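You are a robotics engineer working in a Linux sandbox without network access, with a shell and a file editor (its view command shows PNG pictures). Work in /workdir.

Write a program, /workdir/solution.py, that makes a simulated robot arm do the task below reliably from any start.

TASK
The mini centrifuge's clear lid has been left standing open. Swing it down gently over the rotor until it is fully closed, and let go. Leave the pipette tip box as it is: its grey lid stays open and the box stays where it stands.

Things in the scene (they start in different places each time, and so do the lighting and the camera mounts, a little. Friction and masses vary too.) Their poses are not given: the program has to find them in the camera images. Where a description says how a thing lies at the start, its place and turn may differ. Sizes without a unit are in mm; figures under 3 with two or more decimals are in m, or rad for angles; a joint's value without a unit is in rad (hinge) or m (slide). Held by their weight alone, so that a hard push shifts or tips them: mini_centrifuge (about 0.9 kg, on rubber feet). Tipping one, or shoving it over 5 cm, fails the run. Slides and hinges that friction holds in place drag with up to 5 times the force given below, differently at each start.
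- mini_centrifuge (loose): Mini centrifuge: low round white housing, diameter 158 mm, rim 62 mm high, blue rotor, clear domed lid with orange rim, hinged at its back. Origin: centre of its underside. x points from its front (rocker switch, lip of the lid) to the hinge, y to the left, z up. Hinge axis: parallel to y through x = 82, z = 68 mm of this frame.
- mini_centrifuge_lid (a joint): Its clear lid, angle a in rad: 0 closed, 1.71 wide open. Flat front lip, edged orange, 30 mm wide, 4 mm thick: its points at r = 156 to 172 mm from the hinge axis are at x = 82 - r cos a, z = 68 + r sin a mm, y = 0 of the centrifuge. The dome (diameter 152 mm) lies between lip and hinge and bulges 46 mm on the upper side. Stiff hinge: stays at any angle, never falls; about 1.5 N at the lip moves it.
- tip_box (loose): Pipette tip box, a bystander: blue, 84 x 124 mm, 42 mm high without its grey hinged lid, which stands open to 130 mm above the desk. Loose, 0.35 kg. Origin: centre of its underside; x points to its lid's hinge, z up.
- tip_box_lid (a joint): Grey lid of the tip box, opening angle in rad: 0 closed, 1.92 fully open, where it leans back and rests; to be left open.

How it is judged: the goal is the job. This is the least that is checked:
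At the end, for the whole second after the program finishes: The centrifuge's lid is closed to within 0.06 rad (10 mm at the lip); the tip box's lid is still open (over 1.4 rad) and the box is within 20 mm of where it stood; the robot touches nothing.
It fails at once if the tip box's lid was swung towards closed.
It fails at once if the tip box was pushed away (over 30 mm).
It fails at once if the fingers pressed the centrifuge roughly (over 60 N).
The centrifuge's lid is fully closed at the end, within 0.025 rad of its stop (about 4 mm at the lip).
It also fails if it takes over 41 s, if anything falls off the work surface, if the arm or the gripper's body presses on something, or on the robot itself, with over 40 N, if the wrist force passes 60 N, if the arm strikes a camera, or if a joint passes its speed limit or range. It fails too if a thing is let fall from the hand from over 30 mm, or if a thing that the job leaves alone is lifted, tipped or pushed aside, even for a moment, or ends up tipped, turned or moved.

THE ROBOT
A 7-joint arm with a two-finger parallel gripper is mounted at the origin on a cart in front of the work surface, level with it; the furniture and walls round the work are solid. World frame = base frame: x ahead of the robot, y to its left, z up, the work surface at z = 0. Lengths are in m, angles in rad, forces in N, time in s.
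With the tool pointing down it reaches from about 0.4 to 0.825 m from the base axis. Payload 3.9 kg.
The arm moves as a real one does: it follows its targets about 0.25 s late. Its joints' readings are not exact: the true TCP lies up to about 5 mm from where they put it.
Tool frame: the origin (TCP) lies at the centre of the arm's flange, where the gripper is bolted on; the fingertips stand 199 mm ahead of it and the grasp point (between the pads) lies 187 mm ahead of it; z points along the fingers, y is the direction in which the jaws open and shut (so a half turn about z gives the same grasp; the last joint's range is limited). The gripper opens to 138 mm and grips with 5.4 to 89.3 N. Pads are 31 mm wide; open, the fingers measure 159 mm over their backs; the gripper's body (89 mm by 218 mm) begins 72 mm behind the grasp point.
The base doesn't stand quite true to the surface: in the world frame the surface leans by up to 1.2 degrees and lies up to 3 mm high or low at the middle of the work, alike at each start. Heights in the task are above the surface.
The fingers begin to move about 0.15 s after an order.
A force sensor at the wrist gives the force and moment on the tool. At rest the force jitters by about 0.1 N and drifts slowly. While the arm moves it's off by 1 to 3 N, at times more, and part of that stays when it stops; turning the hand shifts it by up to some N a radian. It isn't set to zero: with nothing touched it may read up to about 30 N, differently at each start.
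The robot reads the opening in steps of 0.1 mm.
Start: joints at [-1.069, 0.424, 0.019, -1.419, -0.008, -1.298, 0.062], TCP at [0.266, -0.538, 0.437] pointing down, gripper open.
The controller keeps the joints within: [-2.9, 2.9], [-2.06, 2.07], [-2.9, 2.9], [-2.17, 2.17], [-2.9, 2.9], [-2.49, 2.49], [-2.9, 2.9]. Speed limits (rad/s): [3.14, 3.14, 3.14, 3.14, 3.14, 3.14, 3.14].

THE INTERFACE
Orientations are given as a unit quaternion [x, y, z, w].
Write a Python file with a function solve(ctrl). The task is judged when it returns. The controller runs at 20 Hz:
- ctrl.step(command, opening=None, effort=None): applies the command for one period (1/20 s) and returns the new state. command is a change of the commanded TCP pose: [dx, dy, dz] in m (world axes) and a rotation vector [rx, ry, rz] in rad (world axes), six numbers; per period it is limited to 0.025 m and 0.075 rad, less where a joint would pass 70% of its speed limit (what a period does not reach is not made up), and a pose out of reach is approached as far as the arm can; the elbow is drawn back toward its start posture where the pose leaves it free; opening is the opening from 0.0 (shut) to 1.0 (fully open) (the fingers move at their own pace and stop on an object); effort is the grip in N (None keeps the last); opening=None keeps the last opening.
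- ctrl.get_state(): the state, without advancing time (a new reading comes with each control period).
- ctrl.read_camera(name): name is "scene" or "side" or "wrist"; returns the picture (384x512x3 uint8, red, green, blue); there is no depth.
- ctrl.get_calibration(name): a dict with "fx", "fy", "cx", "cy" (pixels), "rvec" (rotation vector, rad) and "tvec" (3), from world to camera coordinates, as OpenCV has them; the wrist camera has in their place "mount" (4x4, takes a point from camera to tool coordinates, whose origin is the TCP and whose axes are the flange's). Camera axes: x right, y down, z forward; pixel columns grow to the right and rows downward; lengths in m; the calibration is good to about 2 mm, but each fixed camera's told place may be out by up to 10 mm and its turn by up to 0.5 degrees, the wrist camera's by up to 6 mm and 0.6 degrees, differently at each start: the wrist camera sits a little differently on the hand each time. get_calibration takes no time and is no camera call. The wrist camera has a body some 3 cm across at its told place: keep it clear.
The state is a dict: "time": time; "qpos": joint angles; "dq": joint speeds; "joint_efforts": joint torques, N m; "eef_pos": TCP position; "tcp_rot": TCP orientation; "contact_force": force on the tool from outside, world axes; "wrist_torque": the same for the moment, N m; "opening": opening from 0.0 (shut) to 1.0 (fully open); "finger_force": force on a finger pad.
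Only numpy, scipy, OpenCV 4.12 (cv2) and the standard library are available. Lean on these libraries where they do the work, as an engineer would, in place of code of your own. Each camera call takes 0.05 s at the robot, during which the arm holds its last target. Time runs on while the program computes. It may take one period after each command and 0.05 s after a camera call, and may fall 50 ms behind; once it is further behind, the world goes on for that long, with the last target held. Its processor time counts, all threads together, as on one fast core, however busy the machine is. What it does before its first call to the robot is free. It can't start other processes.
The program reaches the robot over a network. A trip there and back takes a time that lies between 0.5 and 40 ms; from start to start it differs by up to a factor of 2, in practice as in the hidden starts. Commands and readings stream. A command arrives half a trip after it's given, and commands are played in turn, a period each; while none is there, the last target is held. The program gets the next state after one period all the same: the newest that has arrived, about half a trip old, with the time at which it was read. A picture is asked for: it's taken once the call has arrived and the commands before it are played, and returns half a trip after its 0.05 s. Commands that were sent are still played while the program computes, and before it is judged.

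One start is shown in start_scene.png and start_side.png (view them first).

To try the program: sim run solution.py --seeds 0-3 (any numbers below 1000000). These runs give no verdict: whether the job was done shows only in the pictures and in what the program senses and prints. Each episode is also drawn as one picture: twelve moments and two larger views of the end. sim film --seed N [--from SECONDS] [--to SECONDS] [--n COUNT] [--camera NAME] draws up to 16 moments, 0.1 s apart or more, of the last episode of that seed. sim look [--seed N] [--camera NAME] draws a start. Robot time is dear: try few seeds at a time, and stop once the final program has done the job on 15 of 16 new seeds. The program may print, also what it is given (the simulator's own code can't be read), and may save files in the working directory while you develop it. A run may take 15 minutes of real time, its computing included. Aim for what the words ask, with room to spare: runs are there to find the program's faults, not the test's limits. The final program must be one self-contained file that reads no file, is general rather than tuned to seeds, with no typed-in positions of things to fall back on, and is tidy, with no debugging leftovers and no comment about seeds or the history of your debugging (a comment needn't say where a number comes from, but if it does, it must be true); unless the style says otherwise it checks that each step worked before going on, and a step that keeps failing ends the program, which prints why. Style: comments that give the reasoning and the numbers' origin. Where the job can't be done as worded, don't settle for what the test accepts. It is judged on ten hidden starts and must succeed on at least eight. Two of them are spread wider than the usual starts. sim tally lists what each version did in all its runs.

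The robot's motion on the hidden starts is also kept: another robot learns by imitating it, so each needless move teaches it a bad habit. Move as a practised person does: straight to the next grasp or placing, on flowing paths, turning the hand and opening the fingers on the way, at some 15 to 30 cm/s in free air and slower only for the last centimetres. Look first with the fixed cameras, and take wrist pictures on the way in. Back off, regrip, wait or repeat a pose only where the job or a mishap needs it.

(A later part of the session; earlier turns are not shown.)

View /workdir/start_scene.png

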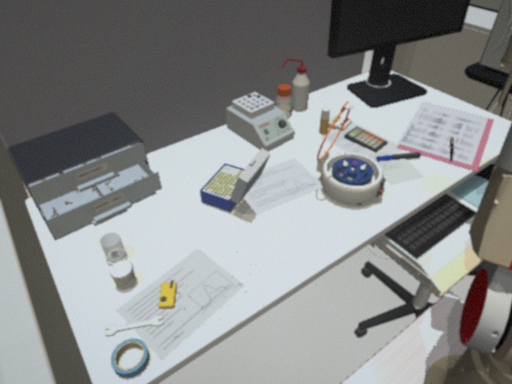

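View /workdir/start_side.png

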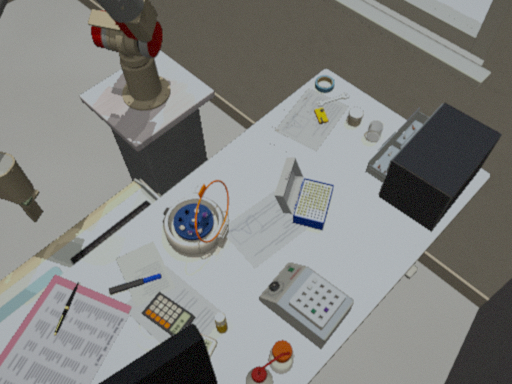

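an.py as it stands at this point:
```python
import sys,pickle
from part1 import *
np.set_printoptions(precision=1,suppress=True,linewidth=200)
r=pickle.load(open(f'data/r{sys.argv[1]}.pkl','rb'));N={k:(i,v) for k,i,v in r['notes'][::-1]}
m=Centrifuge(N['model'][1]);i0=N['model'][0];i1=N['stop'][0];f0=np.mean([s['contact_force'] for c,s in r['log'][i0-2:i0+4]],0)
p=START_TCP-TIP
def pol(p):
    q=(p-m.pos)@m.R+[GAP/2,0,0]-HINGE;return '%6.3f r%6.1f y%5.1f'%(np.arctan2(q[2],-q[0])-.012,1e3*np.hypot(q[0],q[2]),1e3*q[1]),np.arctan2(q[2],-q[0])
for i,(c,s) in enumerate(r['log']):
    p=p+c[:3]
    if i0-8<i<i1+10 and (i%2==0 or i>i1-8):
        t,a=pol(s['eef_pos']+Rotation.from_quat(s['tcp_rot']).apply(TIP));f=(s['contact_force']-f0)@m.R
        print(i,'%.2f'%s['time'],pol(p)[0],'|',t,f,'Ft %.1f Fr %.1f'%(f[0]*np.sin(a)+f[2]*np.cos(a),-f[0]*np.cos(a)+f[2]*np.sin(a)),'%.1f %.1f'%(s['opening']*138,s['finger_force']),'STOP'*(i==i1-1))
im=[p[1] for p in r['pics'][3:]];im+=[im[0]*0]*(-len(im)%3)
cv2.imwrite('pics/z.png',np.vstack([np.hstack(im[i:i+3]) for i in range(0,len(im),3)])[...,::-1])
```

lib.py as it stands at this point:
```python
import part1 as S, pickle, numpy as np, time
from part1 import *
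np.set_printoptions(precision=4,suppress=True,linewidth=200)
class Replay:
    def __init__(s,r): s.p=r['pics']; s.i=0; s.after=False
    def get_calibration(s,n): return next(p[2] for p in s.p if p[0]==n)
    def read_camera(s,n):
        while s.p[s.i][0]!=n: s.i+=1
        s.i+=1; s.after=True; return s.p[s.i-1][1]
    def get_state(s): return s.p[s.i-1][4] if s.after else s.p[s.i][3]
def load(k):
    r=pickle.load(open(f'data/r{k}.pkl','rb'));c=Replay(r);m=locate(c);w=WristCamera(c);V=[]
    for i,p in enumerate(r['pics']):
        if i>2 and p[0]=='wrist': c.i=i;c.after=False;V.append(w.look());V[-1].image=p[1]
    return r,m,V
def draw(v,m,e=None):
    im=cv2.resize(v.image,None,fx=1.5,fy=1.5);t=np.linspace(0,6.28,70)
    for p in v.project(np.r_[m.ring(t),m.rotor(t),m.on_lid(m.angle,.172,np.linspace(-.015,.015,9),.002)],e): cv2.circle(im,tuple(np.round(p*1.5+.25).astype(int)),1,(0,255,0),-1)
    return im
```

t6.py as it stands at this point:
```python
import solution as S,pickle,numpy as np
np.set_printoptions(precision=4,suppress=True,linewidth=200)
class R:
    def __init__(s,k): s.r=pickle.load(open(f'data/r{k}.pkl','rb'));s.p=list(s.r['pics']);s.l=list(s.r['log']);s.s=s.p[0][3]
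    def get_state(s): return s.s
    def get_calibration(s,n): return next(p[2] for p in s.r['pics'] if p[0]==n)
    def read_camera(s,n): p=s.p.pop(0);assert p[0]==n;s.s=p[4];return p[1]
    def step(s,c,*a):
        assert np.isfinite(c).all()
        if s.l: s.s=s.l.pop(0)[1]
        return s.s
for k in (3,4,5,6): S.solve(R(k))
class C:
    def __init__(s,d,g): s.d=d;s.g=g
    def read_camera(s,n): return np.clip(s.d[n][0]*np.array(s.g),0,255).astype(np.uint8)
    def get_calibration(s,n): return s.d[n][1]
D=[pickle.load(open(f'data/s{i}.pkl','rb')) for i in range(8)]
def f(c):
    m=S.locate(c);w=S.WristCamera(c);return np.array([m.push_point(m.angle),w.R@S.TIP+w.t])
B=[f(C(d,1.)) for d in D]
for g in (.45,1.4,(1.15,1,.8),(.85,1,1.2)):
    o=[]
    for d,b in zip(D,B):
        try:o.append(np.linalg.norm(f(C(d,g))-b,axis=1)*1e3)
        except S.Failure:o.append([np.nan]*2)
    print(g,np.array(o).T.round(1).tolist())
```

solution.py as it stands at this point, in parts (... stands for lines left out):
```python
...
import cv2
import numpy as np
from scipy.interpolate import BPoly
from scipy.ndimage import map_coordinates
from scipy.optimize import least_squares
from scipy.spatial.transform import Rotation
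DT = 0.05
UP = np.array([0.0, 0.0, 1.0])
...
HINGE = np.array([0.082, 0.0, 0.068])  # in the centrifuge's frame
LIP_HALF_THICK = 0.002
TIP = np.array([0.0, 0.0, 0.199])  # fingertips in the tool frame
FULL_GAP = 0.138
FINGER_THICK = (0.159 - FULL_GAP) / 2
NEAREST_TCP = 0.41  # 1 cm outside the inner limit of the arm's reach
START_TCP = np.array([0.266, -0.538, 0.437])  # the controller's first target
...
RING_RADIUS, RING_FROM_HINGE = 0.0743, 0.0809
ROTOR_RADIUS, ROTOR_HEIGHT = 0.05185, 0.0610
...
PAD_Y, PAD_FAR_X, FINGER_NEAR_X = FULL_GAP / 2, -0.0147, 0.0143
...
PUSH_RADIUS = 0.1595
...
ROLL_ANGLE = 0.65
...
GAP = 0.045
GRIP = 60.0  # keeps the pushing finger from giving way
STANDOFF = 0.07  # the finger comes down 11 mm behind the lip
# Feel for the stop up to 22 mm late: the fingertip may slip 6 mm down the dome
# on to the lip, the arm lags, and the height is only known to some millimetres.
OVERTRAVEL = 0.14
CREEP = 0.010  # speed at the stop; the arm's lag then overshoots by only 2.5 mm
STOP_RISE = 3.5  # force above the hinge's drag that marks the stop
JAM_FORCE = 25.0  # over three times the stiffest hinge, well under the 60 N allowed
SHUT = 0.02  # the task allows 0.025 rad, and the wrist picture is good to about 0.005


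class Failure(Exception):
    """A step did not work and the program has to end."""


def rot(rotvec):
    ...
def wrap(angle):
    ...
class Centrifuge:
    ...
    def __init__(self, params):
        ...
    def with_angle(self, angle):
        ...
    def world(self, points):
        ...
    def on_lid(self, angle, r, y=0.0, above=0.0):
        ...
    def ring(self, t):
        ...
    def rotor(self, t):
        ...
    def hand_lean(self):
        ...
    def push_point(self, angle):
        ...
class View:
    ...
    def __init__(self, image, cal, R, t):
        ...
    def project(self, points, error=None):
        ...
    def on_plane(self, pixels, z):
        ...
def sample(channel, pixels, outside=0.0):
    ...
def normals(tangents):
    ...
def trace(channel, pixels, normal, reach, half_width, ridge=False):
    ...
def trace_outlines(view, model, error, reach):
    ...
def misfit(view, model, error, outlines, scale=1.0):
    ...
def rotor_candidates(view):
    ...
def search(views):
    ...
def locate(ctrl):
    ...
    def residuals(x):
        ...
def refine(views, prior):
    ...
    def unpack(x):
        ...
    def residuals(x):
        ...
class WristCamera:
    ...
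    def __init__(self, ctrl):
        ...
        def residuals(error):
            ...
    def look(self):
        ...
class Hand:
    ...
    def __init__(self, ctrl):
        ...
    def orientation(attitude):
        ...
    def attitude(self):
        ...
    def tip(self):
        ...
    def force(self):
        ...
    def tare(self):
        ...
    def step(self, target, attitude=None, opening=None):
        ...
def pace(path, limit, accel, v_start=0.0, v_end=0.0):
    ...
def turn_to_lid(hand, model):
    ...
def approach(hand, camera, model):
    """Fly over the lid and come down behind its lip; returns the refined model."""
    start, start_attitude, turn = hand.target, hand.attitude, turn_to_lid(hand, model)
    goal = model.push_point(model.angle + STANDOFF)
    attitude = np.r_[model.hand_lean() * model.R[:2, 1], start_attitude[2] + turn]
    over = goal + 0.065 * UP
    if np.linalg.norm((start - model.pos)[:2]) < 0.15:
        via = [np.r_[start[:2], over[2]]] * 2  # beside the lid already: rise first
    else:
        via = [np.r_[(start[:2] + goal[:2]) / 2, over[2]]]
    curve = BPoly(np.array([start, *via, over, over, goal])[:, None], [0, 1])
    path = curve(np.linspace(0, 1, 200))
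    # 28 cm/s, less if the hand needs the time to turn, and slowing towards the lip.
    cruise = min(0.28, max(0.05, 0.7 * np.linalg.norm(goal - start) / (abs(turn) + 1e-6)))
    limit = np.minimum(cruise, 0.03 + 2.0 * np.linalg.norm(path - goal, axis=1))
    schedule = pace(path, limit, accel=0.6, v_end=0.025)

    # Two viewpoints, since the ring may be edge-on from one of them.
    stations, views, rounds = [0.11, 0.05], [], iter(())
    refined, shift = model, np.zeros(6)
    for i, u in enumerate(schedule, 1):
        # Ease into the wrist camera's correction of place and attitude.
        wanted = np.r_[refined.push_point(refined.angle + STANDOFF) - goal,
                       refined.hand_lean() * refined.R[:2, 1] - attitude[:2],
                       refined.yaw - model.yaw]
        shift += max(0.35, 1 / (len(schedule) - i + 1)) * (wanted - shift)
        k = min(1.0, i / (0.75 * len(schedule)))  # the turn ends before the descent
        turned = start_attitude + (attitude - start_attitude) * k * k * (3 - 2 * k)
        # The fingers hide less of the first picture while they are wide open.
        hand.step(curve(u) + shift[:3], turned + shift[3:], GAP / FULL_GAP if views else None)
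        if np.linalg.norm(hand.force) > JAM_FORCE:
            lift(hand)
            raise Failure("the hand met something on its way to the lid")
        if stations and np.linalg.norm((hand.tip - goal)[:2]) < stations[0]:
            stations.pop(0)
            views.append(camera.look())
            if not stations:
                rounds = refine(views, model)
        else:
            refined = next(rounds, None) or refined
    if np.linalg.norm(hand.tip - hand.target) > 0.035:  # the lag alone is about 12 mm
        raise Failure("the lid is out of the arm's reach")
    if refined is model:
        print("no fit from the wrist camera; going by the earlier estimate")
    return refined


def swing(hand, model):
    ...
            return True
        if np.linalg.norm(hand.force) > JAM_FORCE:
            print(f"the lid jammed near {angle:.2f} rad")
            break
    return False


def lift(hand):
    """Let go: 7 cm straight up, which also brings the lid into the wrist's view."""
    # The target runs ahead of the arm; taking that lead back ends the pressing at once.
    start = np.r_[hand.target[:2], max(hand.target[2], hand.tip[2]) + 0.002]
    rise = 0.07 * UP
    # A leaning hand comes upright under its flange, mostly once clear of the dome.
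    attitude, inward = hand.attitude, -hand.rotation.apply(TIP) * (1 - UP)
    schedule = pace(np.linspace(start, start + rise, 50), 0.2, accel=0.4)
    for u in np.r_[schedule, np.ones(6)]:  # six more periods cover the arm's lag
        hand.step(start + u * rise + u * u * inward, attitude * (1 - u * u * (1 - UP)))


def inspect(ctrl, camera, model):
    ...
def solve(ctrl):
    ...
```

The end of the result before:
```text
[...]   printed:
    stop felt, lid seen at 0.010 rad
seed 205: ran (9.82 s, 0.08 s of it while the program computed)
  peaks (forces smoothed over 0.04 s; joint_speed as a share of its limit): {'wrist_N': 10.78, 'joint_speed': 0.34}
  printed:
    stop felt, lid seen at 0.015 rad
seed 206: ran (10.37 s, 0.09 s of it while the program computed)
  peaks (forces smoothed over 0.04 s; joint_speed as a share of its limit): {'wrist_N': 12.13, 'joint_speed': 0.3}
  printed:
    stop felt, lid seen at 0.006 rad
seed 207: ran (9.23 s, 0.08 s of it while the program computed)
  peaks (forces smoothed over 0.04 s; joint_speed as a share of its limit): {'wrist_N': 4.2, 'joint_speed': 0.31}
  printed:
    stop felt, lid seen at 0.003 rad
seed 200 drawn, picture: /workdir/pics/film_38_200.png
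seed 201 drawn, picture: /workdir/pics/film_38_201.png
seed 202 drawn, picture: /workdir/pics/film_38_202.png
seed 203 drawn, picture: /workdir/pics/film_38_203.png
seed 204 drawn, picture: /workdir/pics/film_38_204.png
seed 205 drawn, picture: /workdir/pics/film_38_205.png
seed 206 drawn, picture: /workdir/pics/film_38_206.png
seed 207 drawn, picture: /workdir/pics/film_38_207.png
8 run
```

```bash
cd /workdir; cat solution.py hooks.py dev.py > run.py; sim run run.py --seeds 205; sim run run.py --seeds 207; python3 an.py 21 | tail -32; echo; python3 an.py 22 | tail -32
cat > t8.py <<'E'
from lib import *
ims=[]
for k in (21,22):
    r,m,V=load(k);m=Centrifuge(r['notes'][0][2]);*_,f=refine(V[-1:],m.with_angle(0));print(f.params);ims.append(draw(V[-1],f))
cv2.imwrite('pics/z.png',np.hstack(ims)[...,::-1])
E
python3 t8.py
```

View /workdir/pics/z.png

```text
seed 205: ran (9.92 s, 0.17 s of it while the program computed)
  peaks (forces smoothed over 0.04 s; joint_speed as a share of its limit): {'wrist_N': 11.08, 'joint_speed': 0.34}
  printed:
    model [ 0.538  0.032  0.    -0.335  1.148 -0.005 -0.001] corr [ 2.7  4.3 -1.9] lag 0.012
    stop at [-0.3  0.9 -3.3] drag [-2.1 -2.4  0.6] max 3.7 q7 2.11
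    moved [-0.1 -0.2 -0.7] 0.002 [-0.002 -0.002]
    stop felt, lid seen at 0.015 rad
    record 21
seed 205 drawn, picture: /workdir/pics/film_39_205.png
1 run
seed 207: ran (9.32 s, 0.17 s of it while the program computed)
  peaks (forces smoothed over 0.04 s; joint_speed as a share of its limit): {'wrist_N': 4.18, 'joint_speed': 0.31}
  printed:
    model [ 0.465  0.056 -0.    -0.116  0.988 -0.005 -0.003] corr [ 4.3  8.1 -3.6] lag 0.012
    stop at [-0.3  0.1 -0.9] drag [-0.8  0.1  0.6] max 3.5 q7 1.84
    moved [ 0.1  0.4 -0.1] 0.001 [-0.002 -0.002]
    stop felt, lid seen at 0.004 rad
    record 22
seed 207 drawn, picture: /workdir/pics/film_40_207.png
1 run
102 5.59  0.267 r 161.4 y -0.0 |  0.461 r 161.4 y  0.9 [ 0.5 -1.4  2.1] Ft 2.1 Fr 0.5 45.0 0.6 
104 5.69  0.213 r 161.6 y -0.0 |  0.389 r 161.6 y  0.9 [-0.1 -1.   2. ] Ft 1.8 Fr 0.9 45.0 0.6 
106 5.79  0.171 r 161.7 y -0.0 |  0.317 r 161.8 y  1.0 [-0.3 -1.8  0.9] Ft 0.8 Fr 0.6 45.0 0.9 
108 5.89  0.138 r 161.7 y -0.0 |  0.254 r 161.9 y  1.0 [-0.4 -1.2  2.4] Ft 2.2 Fr 1.0 45.0 0.9 
110 5.99  0.113 r 161.8 y -0.0 |  0.203 r 162.0 y  1.0 [-1.2 -1.5  1.6] Ft 1.3 Fr 1.6 45.0 1.0 
112 6.09  0.094 r 161.8 y -0.0 |  0.163 r 162.1 y  1.0 [-0.9 -2.3  1.3] Ft 1.2 Fr 1.1 45.0 1.0 
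114 6.19  0.080 r 161.8 y -0.0 |  0.133 r 162.1 y  1.0 [-0.8 -1.9  1.2] Ft 1.1 Fr 0.9 45.0 1.0 
116 6.29  0.068 r 161.8 y -0.0 |  0.109 r 162.2 y  1.1 [-1.5 -1.7  0.7] Ft 0.5 Fr 1.6 45.0 1.0 
118 6.39  0.060 r 161.8 y -0.0 |  0.091 r 162.2 y  1.1 [-1.3 -2.   1.3] Ft 1.2 Fr 1.4 45.0 1.0 
120 6.49  0.053 r 161.8 y -0.0 |  0.077 r 162.2 y  1.1 [-1.6 -2.3  1.2] Ft 1.1 Fr 1.7 45.0 1.0 
122 6.59  0.046 r 161.9 y -0.0 |  0.067 r 162.2 y  1.1 [-1.5 -2.3  1.1] Ft 0.9 Fr 1.6 45.0 1.1 
124 6.69  0.040 r 161.9 y -0.0 |  0.058 r 162.2 y  1.1 [-1.5 -2.   0.9] Ft 0.8 Fr 1.6 45.0 1.1 
126 6.79  0.034 r 161.9 y -0.0 |  0.051 r 162.2 y  1.1 [-1.6 -2.   0.5] Ft 0.3 Fr 1.6 45.0 1.1 
128 6.89  0.028 r 161.9 y -0.0 |  0.045 r 162.2 y  1.0 [-1.8 -1.9  1.2] Ft 1.1 Fr 1.8 45.0 1.2 
130 6.99  0.022 r 161.9 y -0.0 |  0.038 r 162.1 y  1.0 [-2.1 -1.5  1. ] Ft 0.9 Fr 2.2 45.0 1.3 
131 7.04  0.019 r 161.9 y -0.0 |  0.035 r 162.1 y  1.0 [-2.3 -1.4  0.9] Ft 0.8 Fr 2.3 45.0 1.3 
132 7.09  0.016 r 161.9 y -0.0 |  0.032 r 162.1 y  0.9 [-2.3 -1.2  1.2] Ft 1.1 Fr 2.3 45.0 1.4 
133 7.14  0.013 r 161.9 y -0.0 |  0.029 r 162.1 y  0.9 [-2.3 -1.2  1. ] Ft 0.9 Fr 2.3 45.0 1.4 
134 7.19  0.010 r 161.9 y -0.0 |  0.026 r 162.1 y  0.9 [-2.7 -1.1  1.1] Ft 1.0 Fr 2.8 45.0 1.5 
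135 7.24  0.007 r 161.9 y -0.0 |  0.023 r 162.1 y  0.9 [-3.  -0.9  1. ] Ft 0.9 Fr 3.0 45.0 1.5 
136 7.29  0.004 r 161.9 y -0.0 |  0.020 r 162.1 y  0.9 [-3.5 -0.9  3.3] Ft 3.2 Fr 3.6 45.0 2.3 
137 7.34  0.000 r 161.9 y -0.0 |  0.019 r 162.0 y  0.9 [-3.8 -1.5  6.1] Ft 6.0 Fr 4.0 45.0 3.1 STOP
138 7.39  0.037 r 162.0 y -0.0 |  0.018 r 162.0 y  1.0 [-4.7 -1.9  8.6] Ft 8.5 Fr 5.0 45.0 4.0 
139 7.44  0.044 r 162.1 y -0.0 |  0.017 r 162.0 y  1.0 [-5.  -2.2 10.6] Ft 10.4 Fr 5.3 45.0 4.7 
140 7.49  0.059 r 162.2 y -0.0 |  0.018 r 162.0 y  0.9 [-4.4 -1.9  9.1] Ft 9.0 Fr 4.7 45.0 4.1 
141 7.54  0.080 r 162.5 y -0.1 |  0.018 r 162.0 y  0.9 [-4.2 -1.7  8.8] Ft 8.7 Fr 4.5 45.0 4.0 
142 7.59  0.106 r 163.0 y -0.1 |  0.018 r 162.2 y  0.8 [-2.2 -0.4  6.2] Ft 6.1 Fr 2.4 45.0 2.4 
143 7.64  0.138 r 163.7 y -0.1 |  0.017 r 162.9 y  0.6 [0.3 0.2 0. ] Ft 0.1 Fr -0.3 45.0 0.1 
144 7.69  0.176 r 164.7 y -0.1 |  0.021 r 164.1 y -0.1 [ 0.7 -0.  -1.7] Ft -1.7 Fr -0.7 45.0 0.0 
145 7.74  0.219 r 166.2 y -0.1 |  0.039 r 165.6 y -1.3 [-0.2  0.4 -1.7] Ft -1.7 Fr 0.1 45.0 0.0 
146 7.79  0.266 r 168.2 y -0.2 |  0.065 r 165.9 y -1.7 [-0.4 -0.8 -1.9] Ft -1.9 Fr 0.3 45.0 0.0 
147 7.84  0.307 r 170.3 y -0.2 |  0.099 r 165.2 y -1.5 [0.6 0.5 0.2] Ft 0.3 Fr -0.5 45.0 0.0 

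90 4.97  0.659 r 129.3 y  0.0 |  0.706 r 162.1 y -0.4 [-0.2 -0.5  0.7] Ft 0.3 Fr 0.6 45.0 0.4 
92 5.07  0.567 r 127.8 y  0.0 |  0.635 r 162.2 y -0.2 [-1.2 -0.1  1.2] Ft 0.2 Fr 1.7 45.0 0.4 
94 5.17  0.474 r 126.5 y  0.0 |  0.565 r 162.2 y  0.1 [ 1.5 -0.   1.8] Ft 2.3 Fr -0.3 45.0 0.3 
96 5.27  0.383 r 125.4 y  0.0 |  0.500 r 162.4 y  0.6 [ 0.2 -0.3  0.5] Ft 0.5 Fr 0.1 45.0 0.3 
98 5.37  0.310 r 124.7 y  0.0 |  0.433 r 162.3 y  0.7 [-0.1  0.7  0.9] Ft 0.8 Fr 0.5 45.0 0.3 
100 5.47  0.253 r 124.2 y  0.0 |  0.365 r 162.1 y  0.7 [-1.1 -1.5  1.3] Ft 0.8 Fr 1.5 45.0 0.4 
102 5.57  0.210 r 123.9 y  0.0 |  0.301 r 161.9 y  0.7 [-1.6 -0.8  1.2] Ft 0.7 Fr 1.9 45.0 0.3 
104 5.67  0.176 r 123.6 y  0.0 |  0.249 r 161.7 y  0.7 [-0.6  1.1  0.6] Ft 0.5 Fr 0.7 45.0 0.3 
106 5.77  0.150 r 123.5 y  0.0 |  0.208 r 161.6 y  0.6 [0.2 0.1 0.6] Ft 0.6 Fr -0.1 45.0 0.2 
108 5.87  0.130 r 123.4 y  0.0 |  0.176 r 161.6 y  0.6 [0.  0.1 0.5] Ft 0.5 Fr 0.1 45.0 0.2 
110 5.97  0.115 r 123.3 y  0.0 |  0.151 r 161.6 y  0.5 [ 0.4  0.6 -0. ] Ft 0.1 Fr -0.4 45.0 0.2 
112 6.07  0.103 r 123.2 y  0.0 |  0.133 r 161.6 y  0.4 [-0.4  0.2  0.4] Ft 0.3 Fr 0.5 45.0 0.2 
114 6.17  0.094 r 123.2 y  0.0 |  0.119 r 161.6 y  0.4 [-0.4  0.3  0.5] Ft 0.4 Fr 0.4 45.0 0.2 
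116 6.27  0.086 r 123.2 y  0.0 |  0.108 r 161.6 y  0.4 [-0.7 -0.1  0.7] Ft 0.6 Fr 0.8 45.0 0.2 
118 6.37  0.078 r 123.1 y  0.0 |  0.099 r 161.5 y  0.4 [-0.5 -0.1  0.7] Ft 0.6 Fr 0.5 45.0 0.1 
120 6.47  0.070 r 123.1 y  0.0 |  0.092 r 161.5 y  0.4 [-0.4  0.   0.5] Ft 0.5 Fr 0.5 45.0 0.1 
121 6.52  0.066 r 123.1 y  0.0 |  0.088 r 161.5 y  0.4 [-0.4  0.1  0.6] Ft 0.5 Fr 0.5 45.0 0.1 
122 6.57  0.062 r 123.1 y  0.0 |  0.085 r 161.5 y  0.3 [-0.1  0.4  1. ] Ft 1.0 Fr 0.2 45.0 0.4 
123 6.62  0.057 r 123.0 y  0.0 |  0.082 r 161.6 y  0.3 [-0.7  0.3  2. ] Ft 1.9 Fr 0.8 45.0 0.6 
124 6.67  0.053 r 123.0 y  0.0 |  0.079 r 161.7 y  0.3 [-1.   0.4  2.9] Ft 2.8 Fr 1.3 45.0 1.0 
125 6.72  0.049 r 123.0 y  0.0 |  0.076 r 161.8 y  0.2 [-1.3 -0.2  3.5] Ft 3.4 Fr 1.6 45.0 1.3 
126 6.77  0.045 r 123.0 y  0.0 |  0.074 r 161.9 y  0.1 [-1.7 -1.   4.1] Ft 3.9 Fr 2.0 45.0 1.7 STOP
127 6.82  0.092 r 123.7 y -0.0 |  0.071 r 162.1 y  0.1 [-1.7 -0.1  4.3] Ft 4.1 Fr 2.0 45.0 1.6 
128 6.87  0.101 r 123.8 y -0.0 |  0.068 r 162.3 y  0.1 [-1.7 -0.   3.8] Ft 3.7 Fr 2.0 45.0 1.6 
129 6.92  0.121 r 124.1 y -0.0 |  0.068 r 162.4 y  0.1 [-1.7 -0.2  2.8] Ft 2.6 Fr 1.9 45.0 1.2 
130 6.97  0.148 r 124.6 y -0.0 |  0.068 r 162.4 y  0.2 [-1.6 -0.1  2.7] Ft 2.6 Fr 1.9 45.0 1.3 
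131 7.02  0.183 r 125.3 y -0.1 |  0.069 r 162.5 y  0.1 [-0.6  0.4  1.2] Ft 1.2 Fr 0.7 45.0 0.3 
132 7.07  0.227 r 126.5 y -0.1 |  0.072 r 163.6 y -0.4 [ 0.2  0.8 -0.2] Ft -0.2 Fr -0.2 45.0 0.0 
133 7.12  0.277 r 128.2 y -0.1 |  0.083 r 165.6 y -1.3 [-0.7 -0.1 -0.2] Ft -0.2 Fr 0.7 45.0 0.0 
134 7.17  0.334 r 130.5 y -0.2 |  0.103 r 165.9 y -1.3 [-1.3  0.2 -0.1] Ft -0.2 Fr 1.3 45.0 0.0 
135 7.22  0.395 r 133.6 y -0.2 |  0.132 r 164.6 y -0.5 [-0.5  0.7 -0.8] Ft -0.9 Fr 0.4 45.0 0.0 
136 7.27  0.448 r 136.9 y -0.2 |  0.167 r 163.3 y  0.1 [ 0.8 -0.2 -0.7] Ft -0.5 Fr -0.9 45.0 0.0 
[ 0.5377  0.0316 -0.0005 -0.3331  0.0149 -0.0019 -0.0021]
[ 0.4647  0.0568 -0.0004 -0.1147  0.0036 -0.002  -0.002 ]
```

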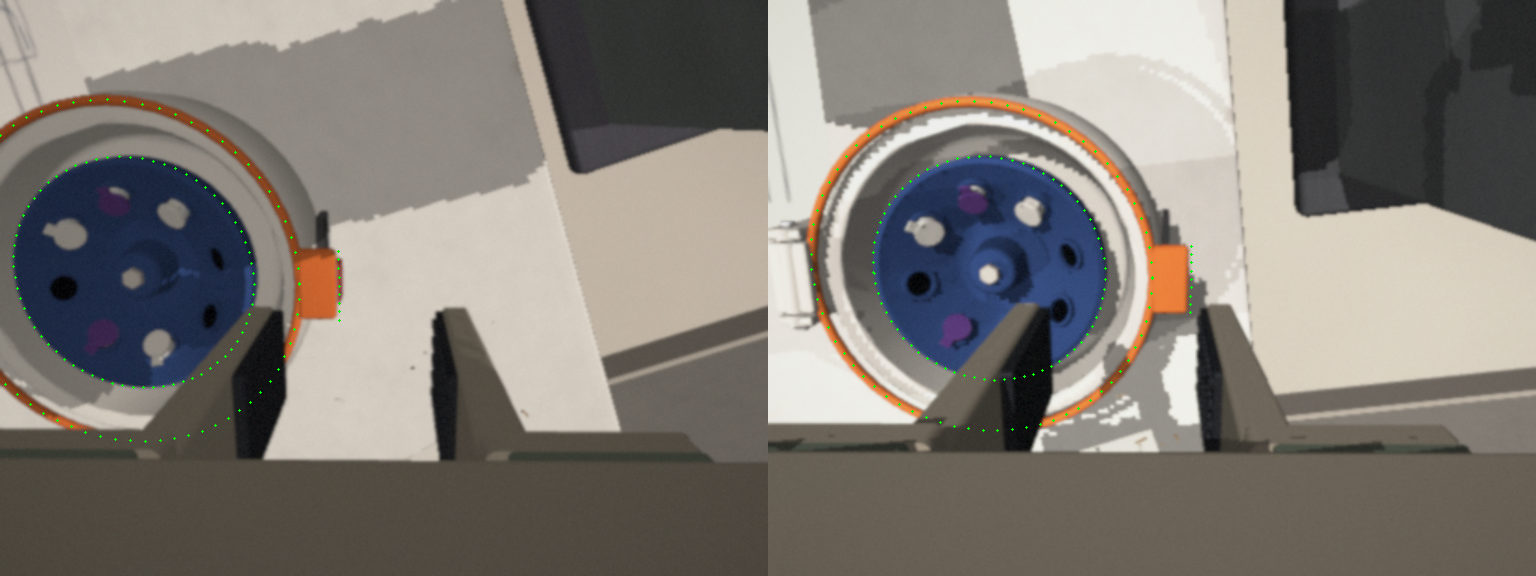

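```bash
cd /workdir; cat > t9.py <<'E'
from lib import *
K=(0,1,3,4,5,6,8,*range(12,23),2)
E=[]
for k in K:
    r,m,V=load(k);E.append((V[-1],Centrifuge(r['notes'][0][2]).with_angle(0),V[-1].orange,V[-1].blue))
for no in (0,1):
  for nb in (0,1,2):
    a=[]
    for v,m,o,b in E:
        v.orange=o*100/(v.grey+10) if no else o
        v.blue=(b,b*100/(v.grey+10),-v.grey)[nb]
        *_,f=refine([v],m);a.append(f.angle if f else np.nan)
    a=np.array(a)*1e3;print(no,nb,a.round(0),a[:-1].mean().round(1),a[:-1].std().round(1))
E
python3 t9.py
```

```text
0 0 [ 5.  5. -4.  1. -2.  2.  5.  3.  4.  3.  3.  5. -0.  4.  0.  3. 15.  4. 19.] 3.0 3.7
0 1 [11. 11.  5.  8.  3. 11. 11.  9. 13. 17.  7. 11.  8.  8.  6.  7. 22.  7. 27.] 9.8 4.4
0 2 [ 8.  7. 18.  9.  9. 18.  2. 19.  9. 28.  7. 11.  4. 15. 18.  2. 12.  6. 32.] 11.3 6.7
1 0 [ -1.  -2. -13.  -5. -10.  -8.   3.  -2.  -2.  -1.  -2.  -1.   1.  -2.  -4.  -1.   8.  -2.  10.] -2.5 4.4
1 1 [ 5.  5. -4.  4. -3.  2.  9.  5.  7. 17.  1.  5.  8.  3.  4.  3. 16.  1. 19.] 4.9 5.2
1 2 [ 2.  1.  7.  5.  3. 10.  0. 16.  4. 26.  3.  5.  5.  9. 18. -2.  4.  2. 25.] 6.6 6.9
```

```bash
cd /workdir; cp solution.py v1.py; python3 - <<'E'
s=open('solution.py').read()
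s=s.replace("lift(hand)","lift(hand, model)")
s=s.replace("    rise = 0.07 * UP\n","    # Easing 3 mm off the dome keeps the finger from dragging a light lid back up.\n    start -= 0.003 * model.R[:, 0]\n    rise = 0.07 * UP\n")
open('solution.py','w').write(s)
E
python3 t6.py 2>&1| head -4
(cat solution.py hooks.py dev.py; cat <<'E'
_l=lift
def lift(h,m):
    global H; H=h; _l(h,m)
_i2=inspect
def inspect(ctrl,cam,m):
    r=_i2(ctrl,cam,m)
    p=H.target; q=m.on_lid(0.,.169,above=.009)-m.R[:,0]*GAP/2
    for k in np.r_[np.linspace(0,1,16),np.ones(6)]: H.step(p+(q-p)*k*k*(3-2*k))
    H.tare(); o=[]
    while H.force[2]<5 and len(o)<60:
        H.step(H.target-.0003*UP); o.append([(H.tip[2]-q[2]+.007)*1e3,H.force[2],H.state['finger_force']])
    print(np.array(o)[-20:].T.round(2)); _l(H,m)
    return _i2(ctrl,cam,m)
E
) > run.py; sim run run.py --seeds 205
```

```text
stop felt, lid seen at -0.003 rad
stop felt, lid seen at 0.001 rad
stop felt, lid seen at -0.001 rad
stop felt, lid seen at 0.002 rad
seed 205: ran (13.79 s, 0.18 s of it while the program computed)
  peaks (forces smoothed over 0.04 s; joint_speed as a share of its limit): {'wrist_N': 10.92, 'joint_speed': 0.34}
  printed:
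    model [ 0.538  0.032  0.    -0.335  1.148 -0.005 -0.001] corr [ 2.7  4.3 -1.9] lag 0.012
    stop at [-0.3  0.9 -3.3] drag [-2.1 -2.4  0.6] max 3.7 q7 2.11
    moved [-0.2 -0.2 -0.7] 0.002 [-0.003 -0.002]
    [[ 5.16  4.85  4.55  4.24  3.94  3.64  3.34  3.04  2.73  2.44  2.14  1.84  1.54  1.24  0.93  0.64  0.34  0.12  0.06 -0.05]
     [ 0.28  0.35  0.31  0.23  0.19  0.2   0.05  0.12  0.02  0.06  0.37  0.16  0.14  0.03  0.08  0.01  0.02  2.39  4.    6.35]
     [ 0.    0.    0.    0.    0.    0.    0.    0.    0.    0.    0.    0.    0.    0.    0.    0.    0.    1.25  2.05  3.17]]
    moved [-0. -0. -1.] 0.001 [-0.    -0.003]
    stop felt, lid seen at 0.018 rad
    record 23
seed 205 drawn, picture: /workdir/pics/film_41_205.png
1 run
```

```bash
cd /workdir; python3 - <<'E'
s=open('v1.py').read()
s=s.replace("SHUT = 0.02  # the task allows 0.025 rad, and the wrist picture is good to about 0.005","# The task's tolerance. A shut lid mostly reads under 0.005 rad, at times nearly 0.02.\nSHUT = 0.025")
s=s.replace("SHUT / 2","SHUT / 3")
open('solution.py','w').write(s)
E
diff v1.py solution.py; python3 t6.py 2>&1| head -4; sim run solution.py --seeds 300-315 | tee o.txt | grep -v -e drawn -e printed: | sed 's/(forces.*limit)//' | paste - - - 
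python3 - <<'E'
import re,cv2,numpy as np
F=re.findall(r'/workdir/pics/\S+png',open('/workdir/o.txt').read());T=[]
for f in F:
    im=cv2.imread(f);T.append(np.hstack([im[:225,:300],im[450:675,900:],cv2.resize(im[675:,600:],(300,225),interpolation=cv2.INTER_AREA)]))
cv2.imwrite('/workdir/pics/z.png',np.vstack([np.hstack(T[i:i+2]) for i in range(0,16,2)]))
E
sim tally
```

View /workdir/pics/z.png

```text
58c58,59
< SHUT = 0.02  # the task allows 0.025 rad, and the wrist picture is good to about 0.005
---
> # The task's tolerance. A shut lid mostly reads under 0.005 rad, at times nearly 0.02.
> SHUT = 0.025
539c540
<             if model.angle < (SHUT if felt_stop else SHUT / 2):
---
>             if model.angle < (SHUT if felt_stop else SHUT / 3):
stop felt, lid seen at -0.003 rad
stop felt, lid seen at 0.001 rad
stop felt, lid seen at -0.001 rad
stop felt, lid seen at 0.002 rad
seed 300: ran (9.62 s, 0.08 s of it while the program computed)	  peaks : {'wrist_N': 12.99, 'joint_speed': 0.4}	    stop felt, lid seen at -0.004 rad
seed 301: ran (8.81 s, 0.08 s of it while the program computed)	  peaks : {'wrist_N': 11.06, 'joint_speed': 0.2}	    stop felt, lid seen at 0.007 rad
seed 302: ran (9.37 s, 0.07 s of it while the program computed)	  peaks : {'wrist_N': 12.23, 'joint_speed': 0.23}	    stop felt, lid seen at -0.002 rad
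seed 303: ran (8.92 s, 0.09 s of it while the program computed)	  peaks : {'wrist_N': 12.01, 'joint_speed': 0.28}	    stop felt, lid seen at 0.001 rad
seed 304: ran (9.87 s, 0.08 s of it while the program computed)	  peaks : {'wrist_N': 6.83, 'joint_speed': 0.36}	    stop felt, lid seen at 0.008 rad
seed 305: ran (9.61 s, 0.08 s of it while the program computed)	  peaks : {'wrist_N': 13.24, 'joint_speed': 0.32}	    stop felt, lid seen at -0.005 rad
seed 306: ran (8.79 s, 0.09 s of it while the program computed)	  peaks : {'wrist_N': 12.29, 'joint_speed': 0.24}	    stop felt, lid seen at 0.006 rad
seed 307: ran (10.02 s, 0.1 s of it while the program computed)	  peaks : {'wrist_N': 13.64, 'joint_speed': 0.25}	    stop felt, lid seen at 0.012 rad
seed 308: ran (8.78 s, 0.07 s of it while the program computed)	  peaks : {'wrist_N': 11.23, 'joint_speed': 0.29}	    stop felt, lid seen at 0.005 rad
seed 309: ran (9.54 s, 0.1 s of it while the program computed)	  peaks : {'wrist_N': 7.74, 'joint_speed': 0.31}	    stop felt, lid seen at 0.002 rad
seed 310: ran (9.7 s, 0.07 s of it while the program computed)	  peaks : {'wrist_N': 13.23, 'joint_speed': 0.22}	    stop felt, lid seen at 0.014 rad
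seed 311: ran (9.77 s, 0.08 s of it while the program computed)	  peaks : {'wrist_N': 9.72, 'joint_speed': 0.31}	    stop felt, lid seen at 0.008 rad
seed 312: ran (10.33 s, 0.08 s of it while the program computed)	  peaks : {'wrist_N': 11.82, 'joint_speed': 0.36}	    stop felt, lid seen at 0.004 rad
seed 313: ran (10.43 s, 0.07 s of it while the program computed)	  peaks : {'wrist_N': 12.69, 'joint_speed': 0.27}	    stop felt, lid seen at 0.009 rad
seed 314: ran (9.11 s, 0.08 s of it while the program computed)	  peaks : {'wrist_N': 9.86, 'joint_speed': 0.26}	    stop felt, lid seen at 0.006 rad
seed 315: ran (10.62 s, 0.09 s of it while the program computed)	  peaks : {'wrist_N': 12.87, 'joint_speed': 0.29}	    stop felt, lid seen at -0.003 rad
16 run		
versions 1-3: 10 runs
version 4, run.py: 2 runs, on seeds 3-4; peak wrist force 9 N, highest fall 0 mm, largest shift of a thing to be left alone 0 mm
version 5, run.py: 4 runs, on seeds 4-7; peak wrist force 14 N, highest fall 0 mm, largest shift of a thing to be left alone 0 mm
version 6, run.py: 1 runs, on seeds 3; peak wrist force 14 N, highest fall 0 mm, largest shift of a thing to be left alone 0 mm
version 7, run.py: 1 runs, on seeds 0; peak wrist force 5 N, highest fall 0 mm, largest shift of a thing to be left alone 0 mm
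version 8, run.py: 1 runs, on seeds 3; peak wrist force 14 N, highest fall 0 mm, largest shift of a thing to be left alone 0 mm
version 9, run.py: 2 runs, on seeds 1-2; peak wrist force 13 N, highest fall 0 mm, largest shift of a thing to be left alone 0 mm
version 10, run.py: 8 runs, on seeds 100-107; peak wrist force 13 N, highest fall 0 mm, largest shift of a thing to be left alone 0 mm
version 11, run2.py: 1 runs, on seeds 3; peak wrist force 14 N, highest fall 0 mm, largest shift of a thing to be left alone 0 mm
version 12, solution.py: 8 runs, on seeds 200-207; peak wrist force 14 N, highest fall 0 mm, largest shift of a thing to be left alone 0 mm
version 13, run.py: 2 runs, on seeds 205,207; peak wrist force 11 N, highest fall 0 mm, largest shift of a thing to be left alone 0 mm
version 14, run.py: 1 runs, on seeds 205; peak wrist force 11 N, highest fall 0 mm, largest shift of a thing to be left alone 0 mm
version 15, solution.py as it stands: 16 runs, on seeds 300-315; peak wrist force 14 N, highest fall 0 mm, largest shift of a thing to be left alone 0 mm
```

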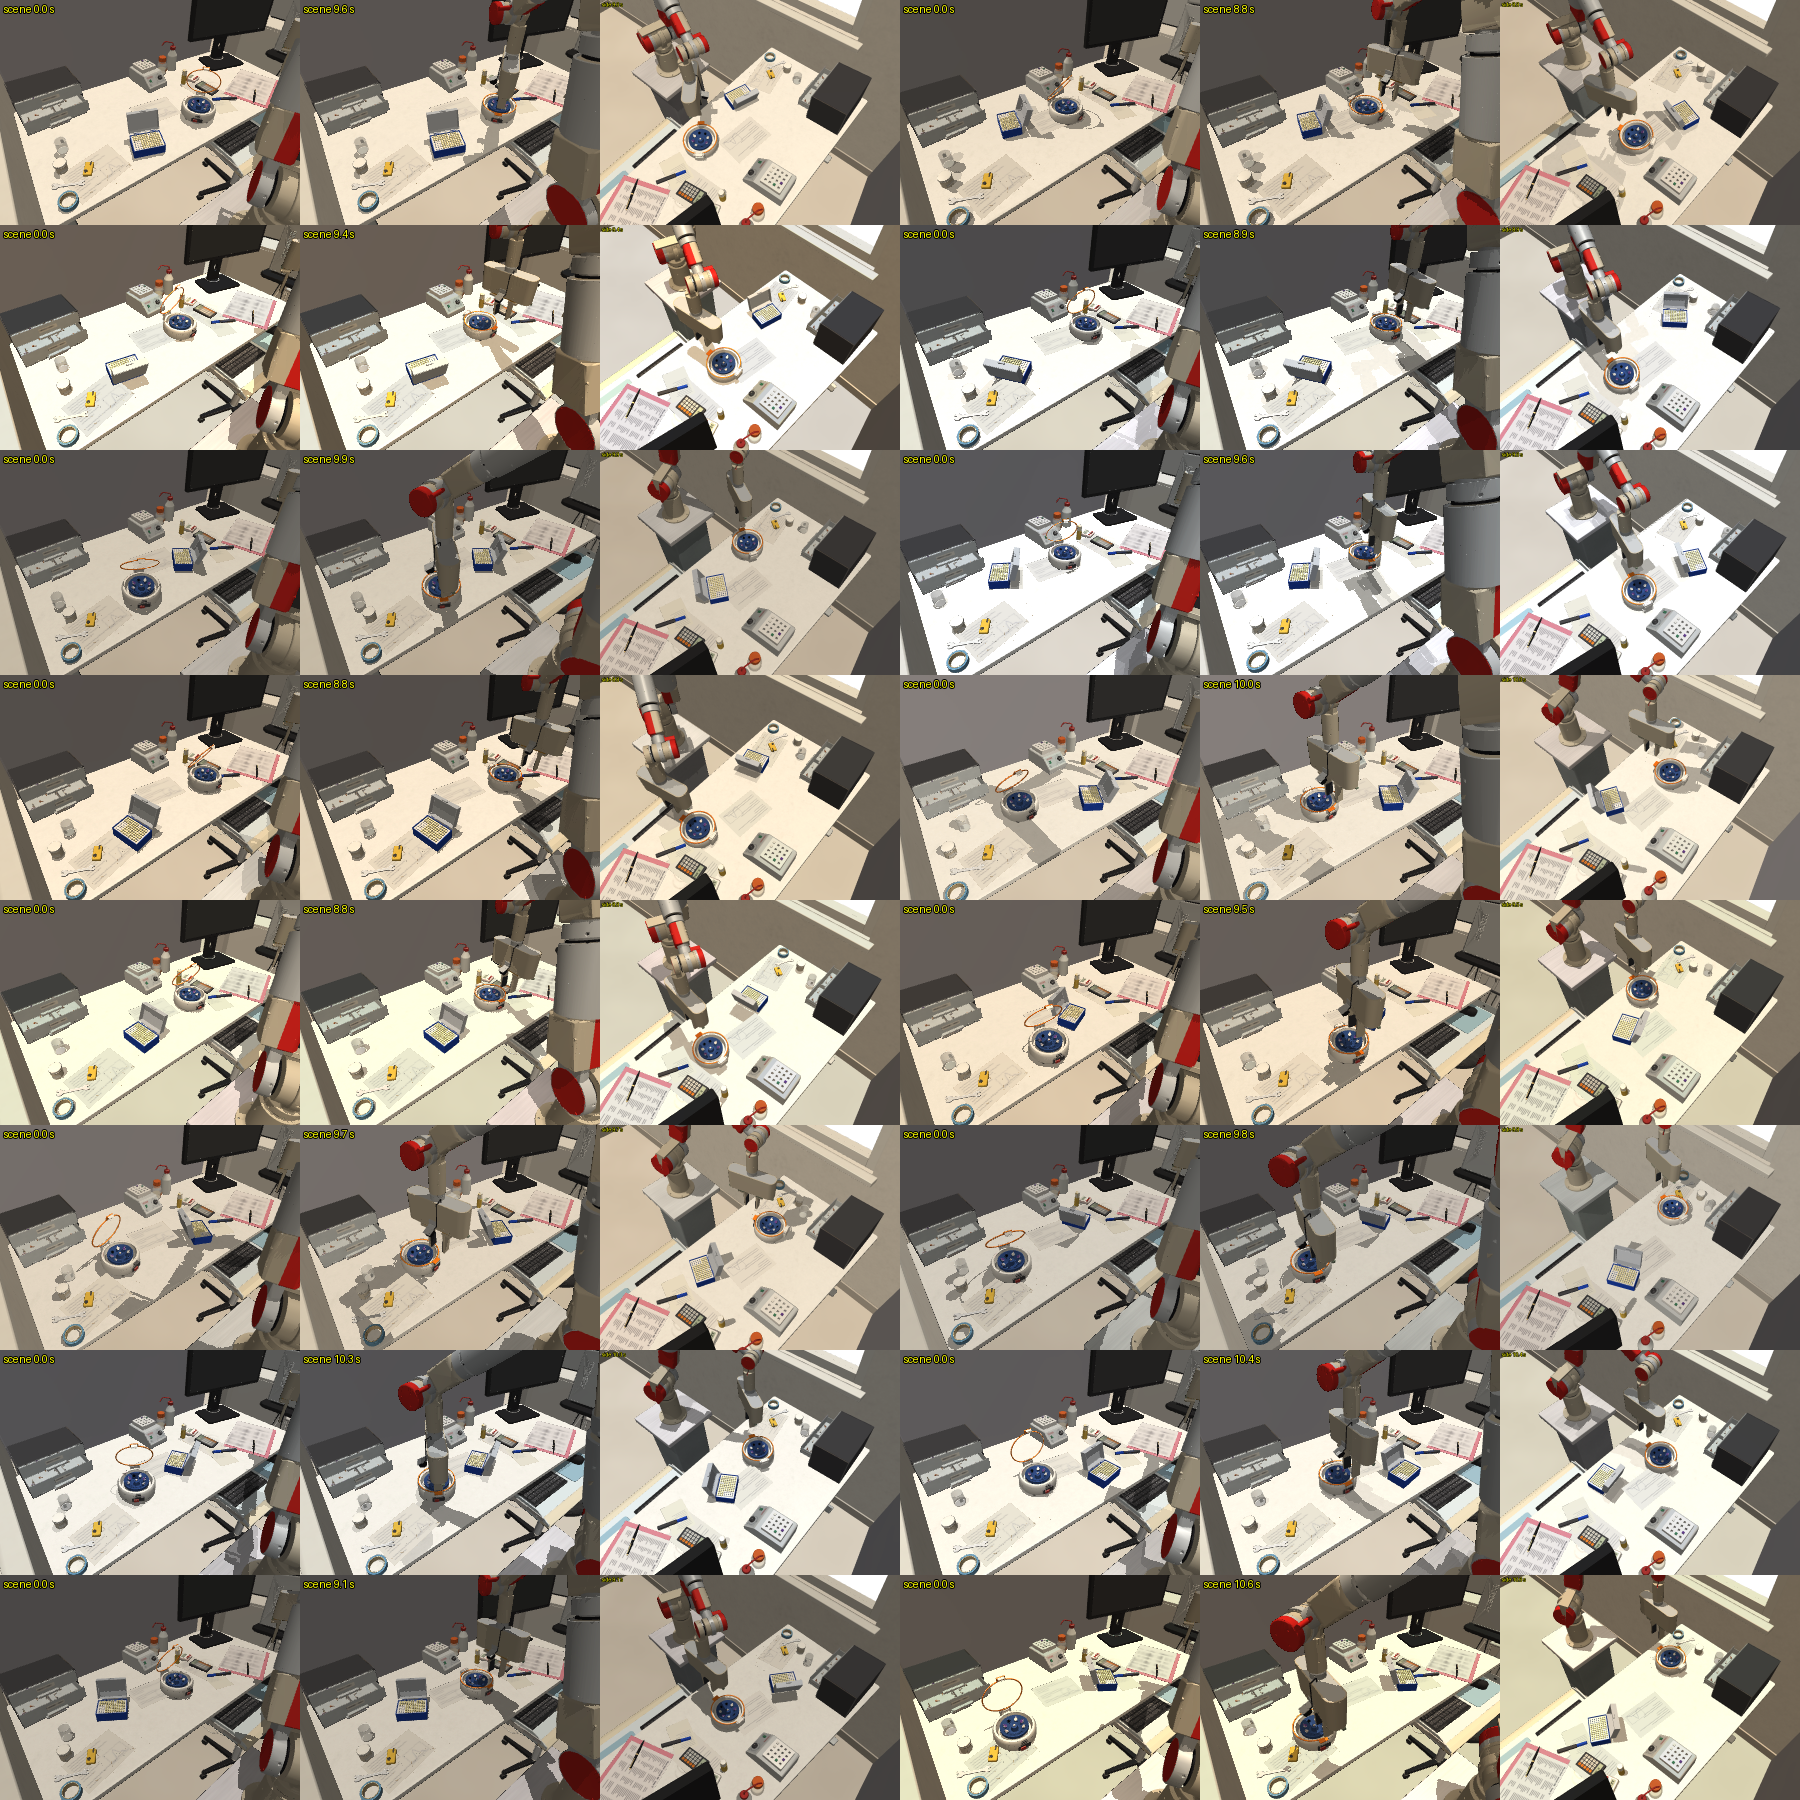

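```bash
cd /workdir; cp solution.py tested.py; sed -i 's/mostly reads under 0.005 rad/mostly reads under 0.01 rad/' solution.py; python3 -c "
import ast;print(ast.dump(ast.parse(open('solution.py').read()))==ast.dump(ast.parse(open('tested.py').read())))"; grep -nE "seed|open\(|pickle|note" solution.py; mkdir -p scratch; for f in *.py o.txt; do [ $f = solution.py ] || mv $f scratch/; done; mv data scratch/; ls
```

```text
True
pics
scratch
solution.py
start_scene.png
start_side.png
```

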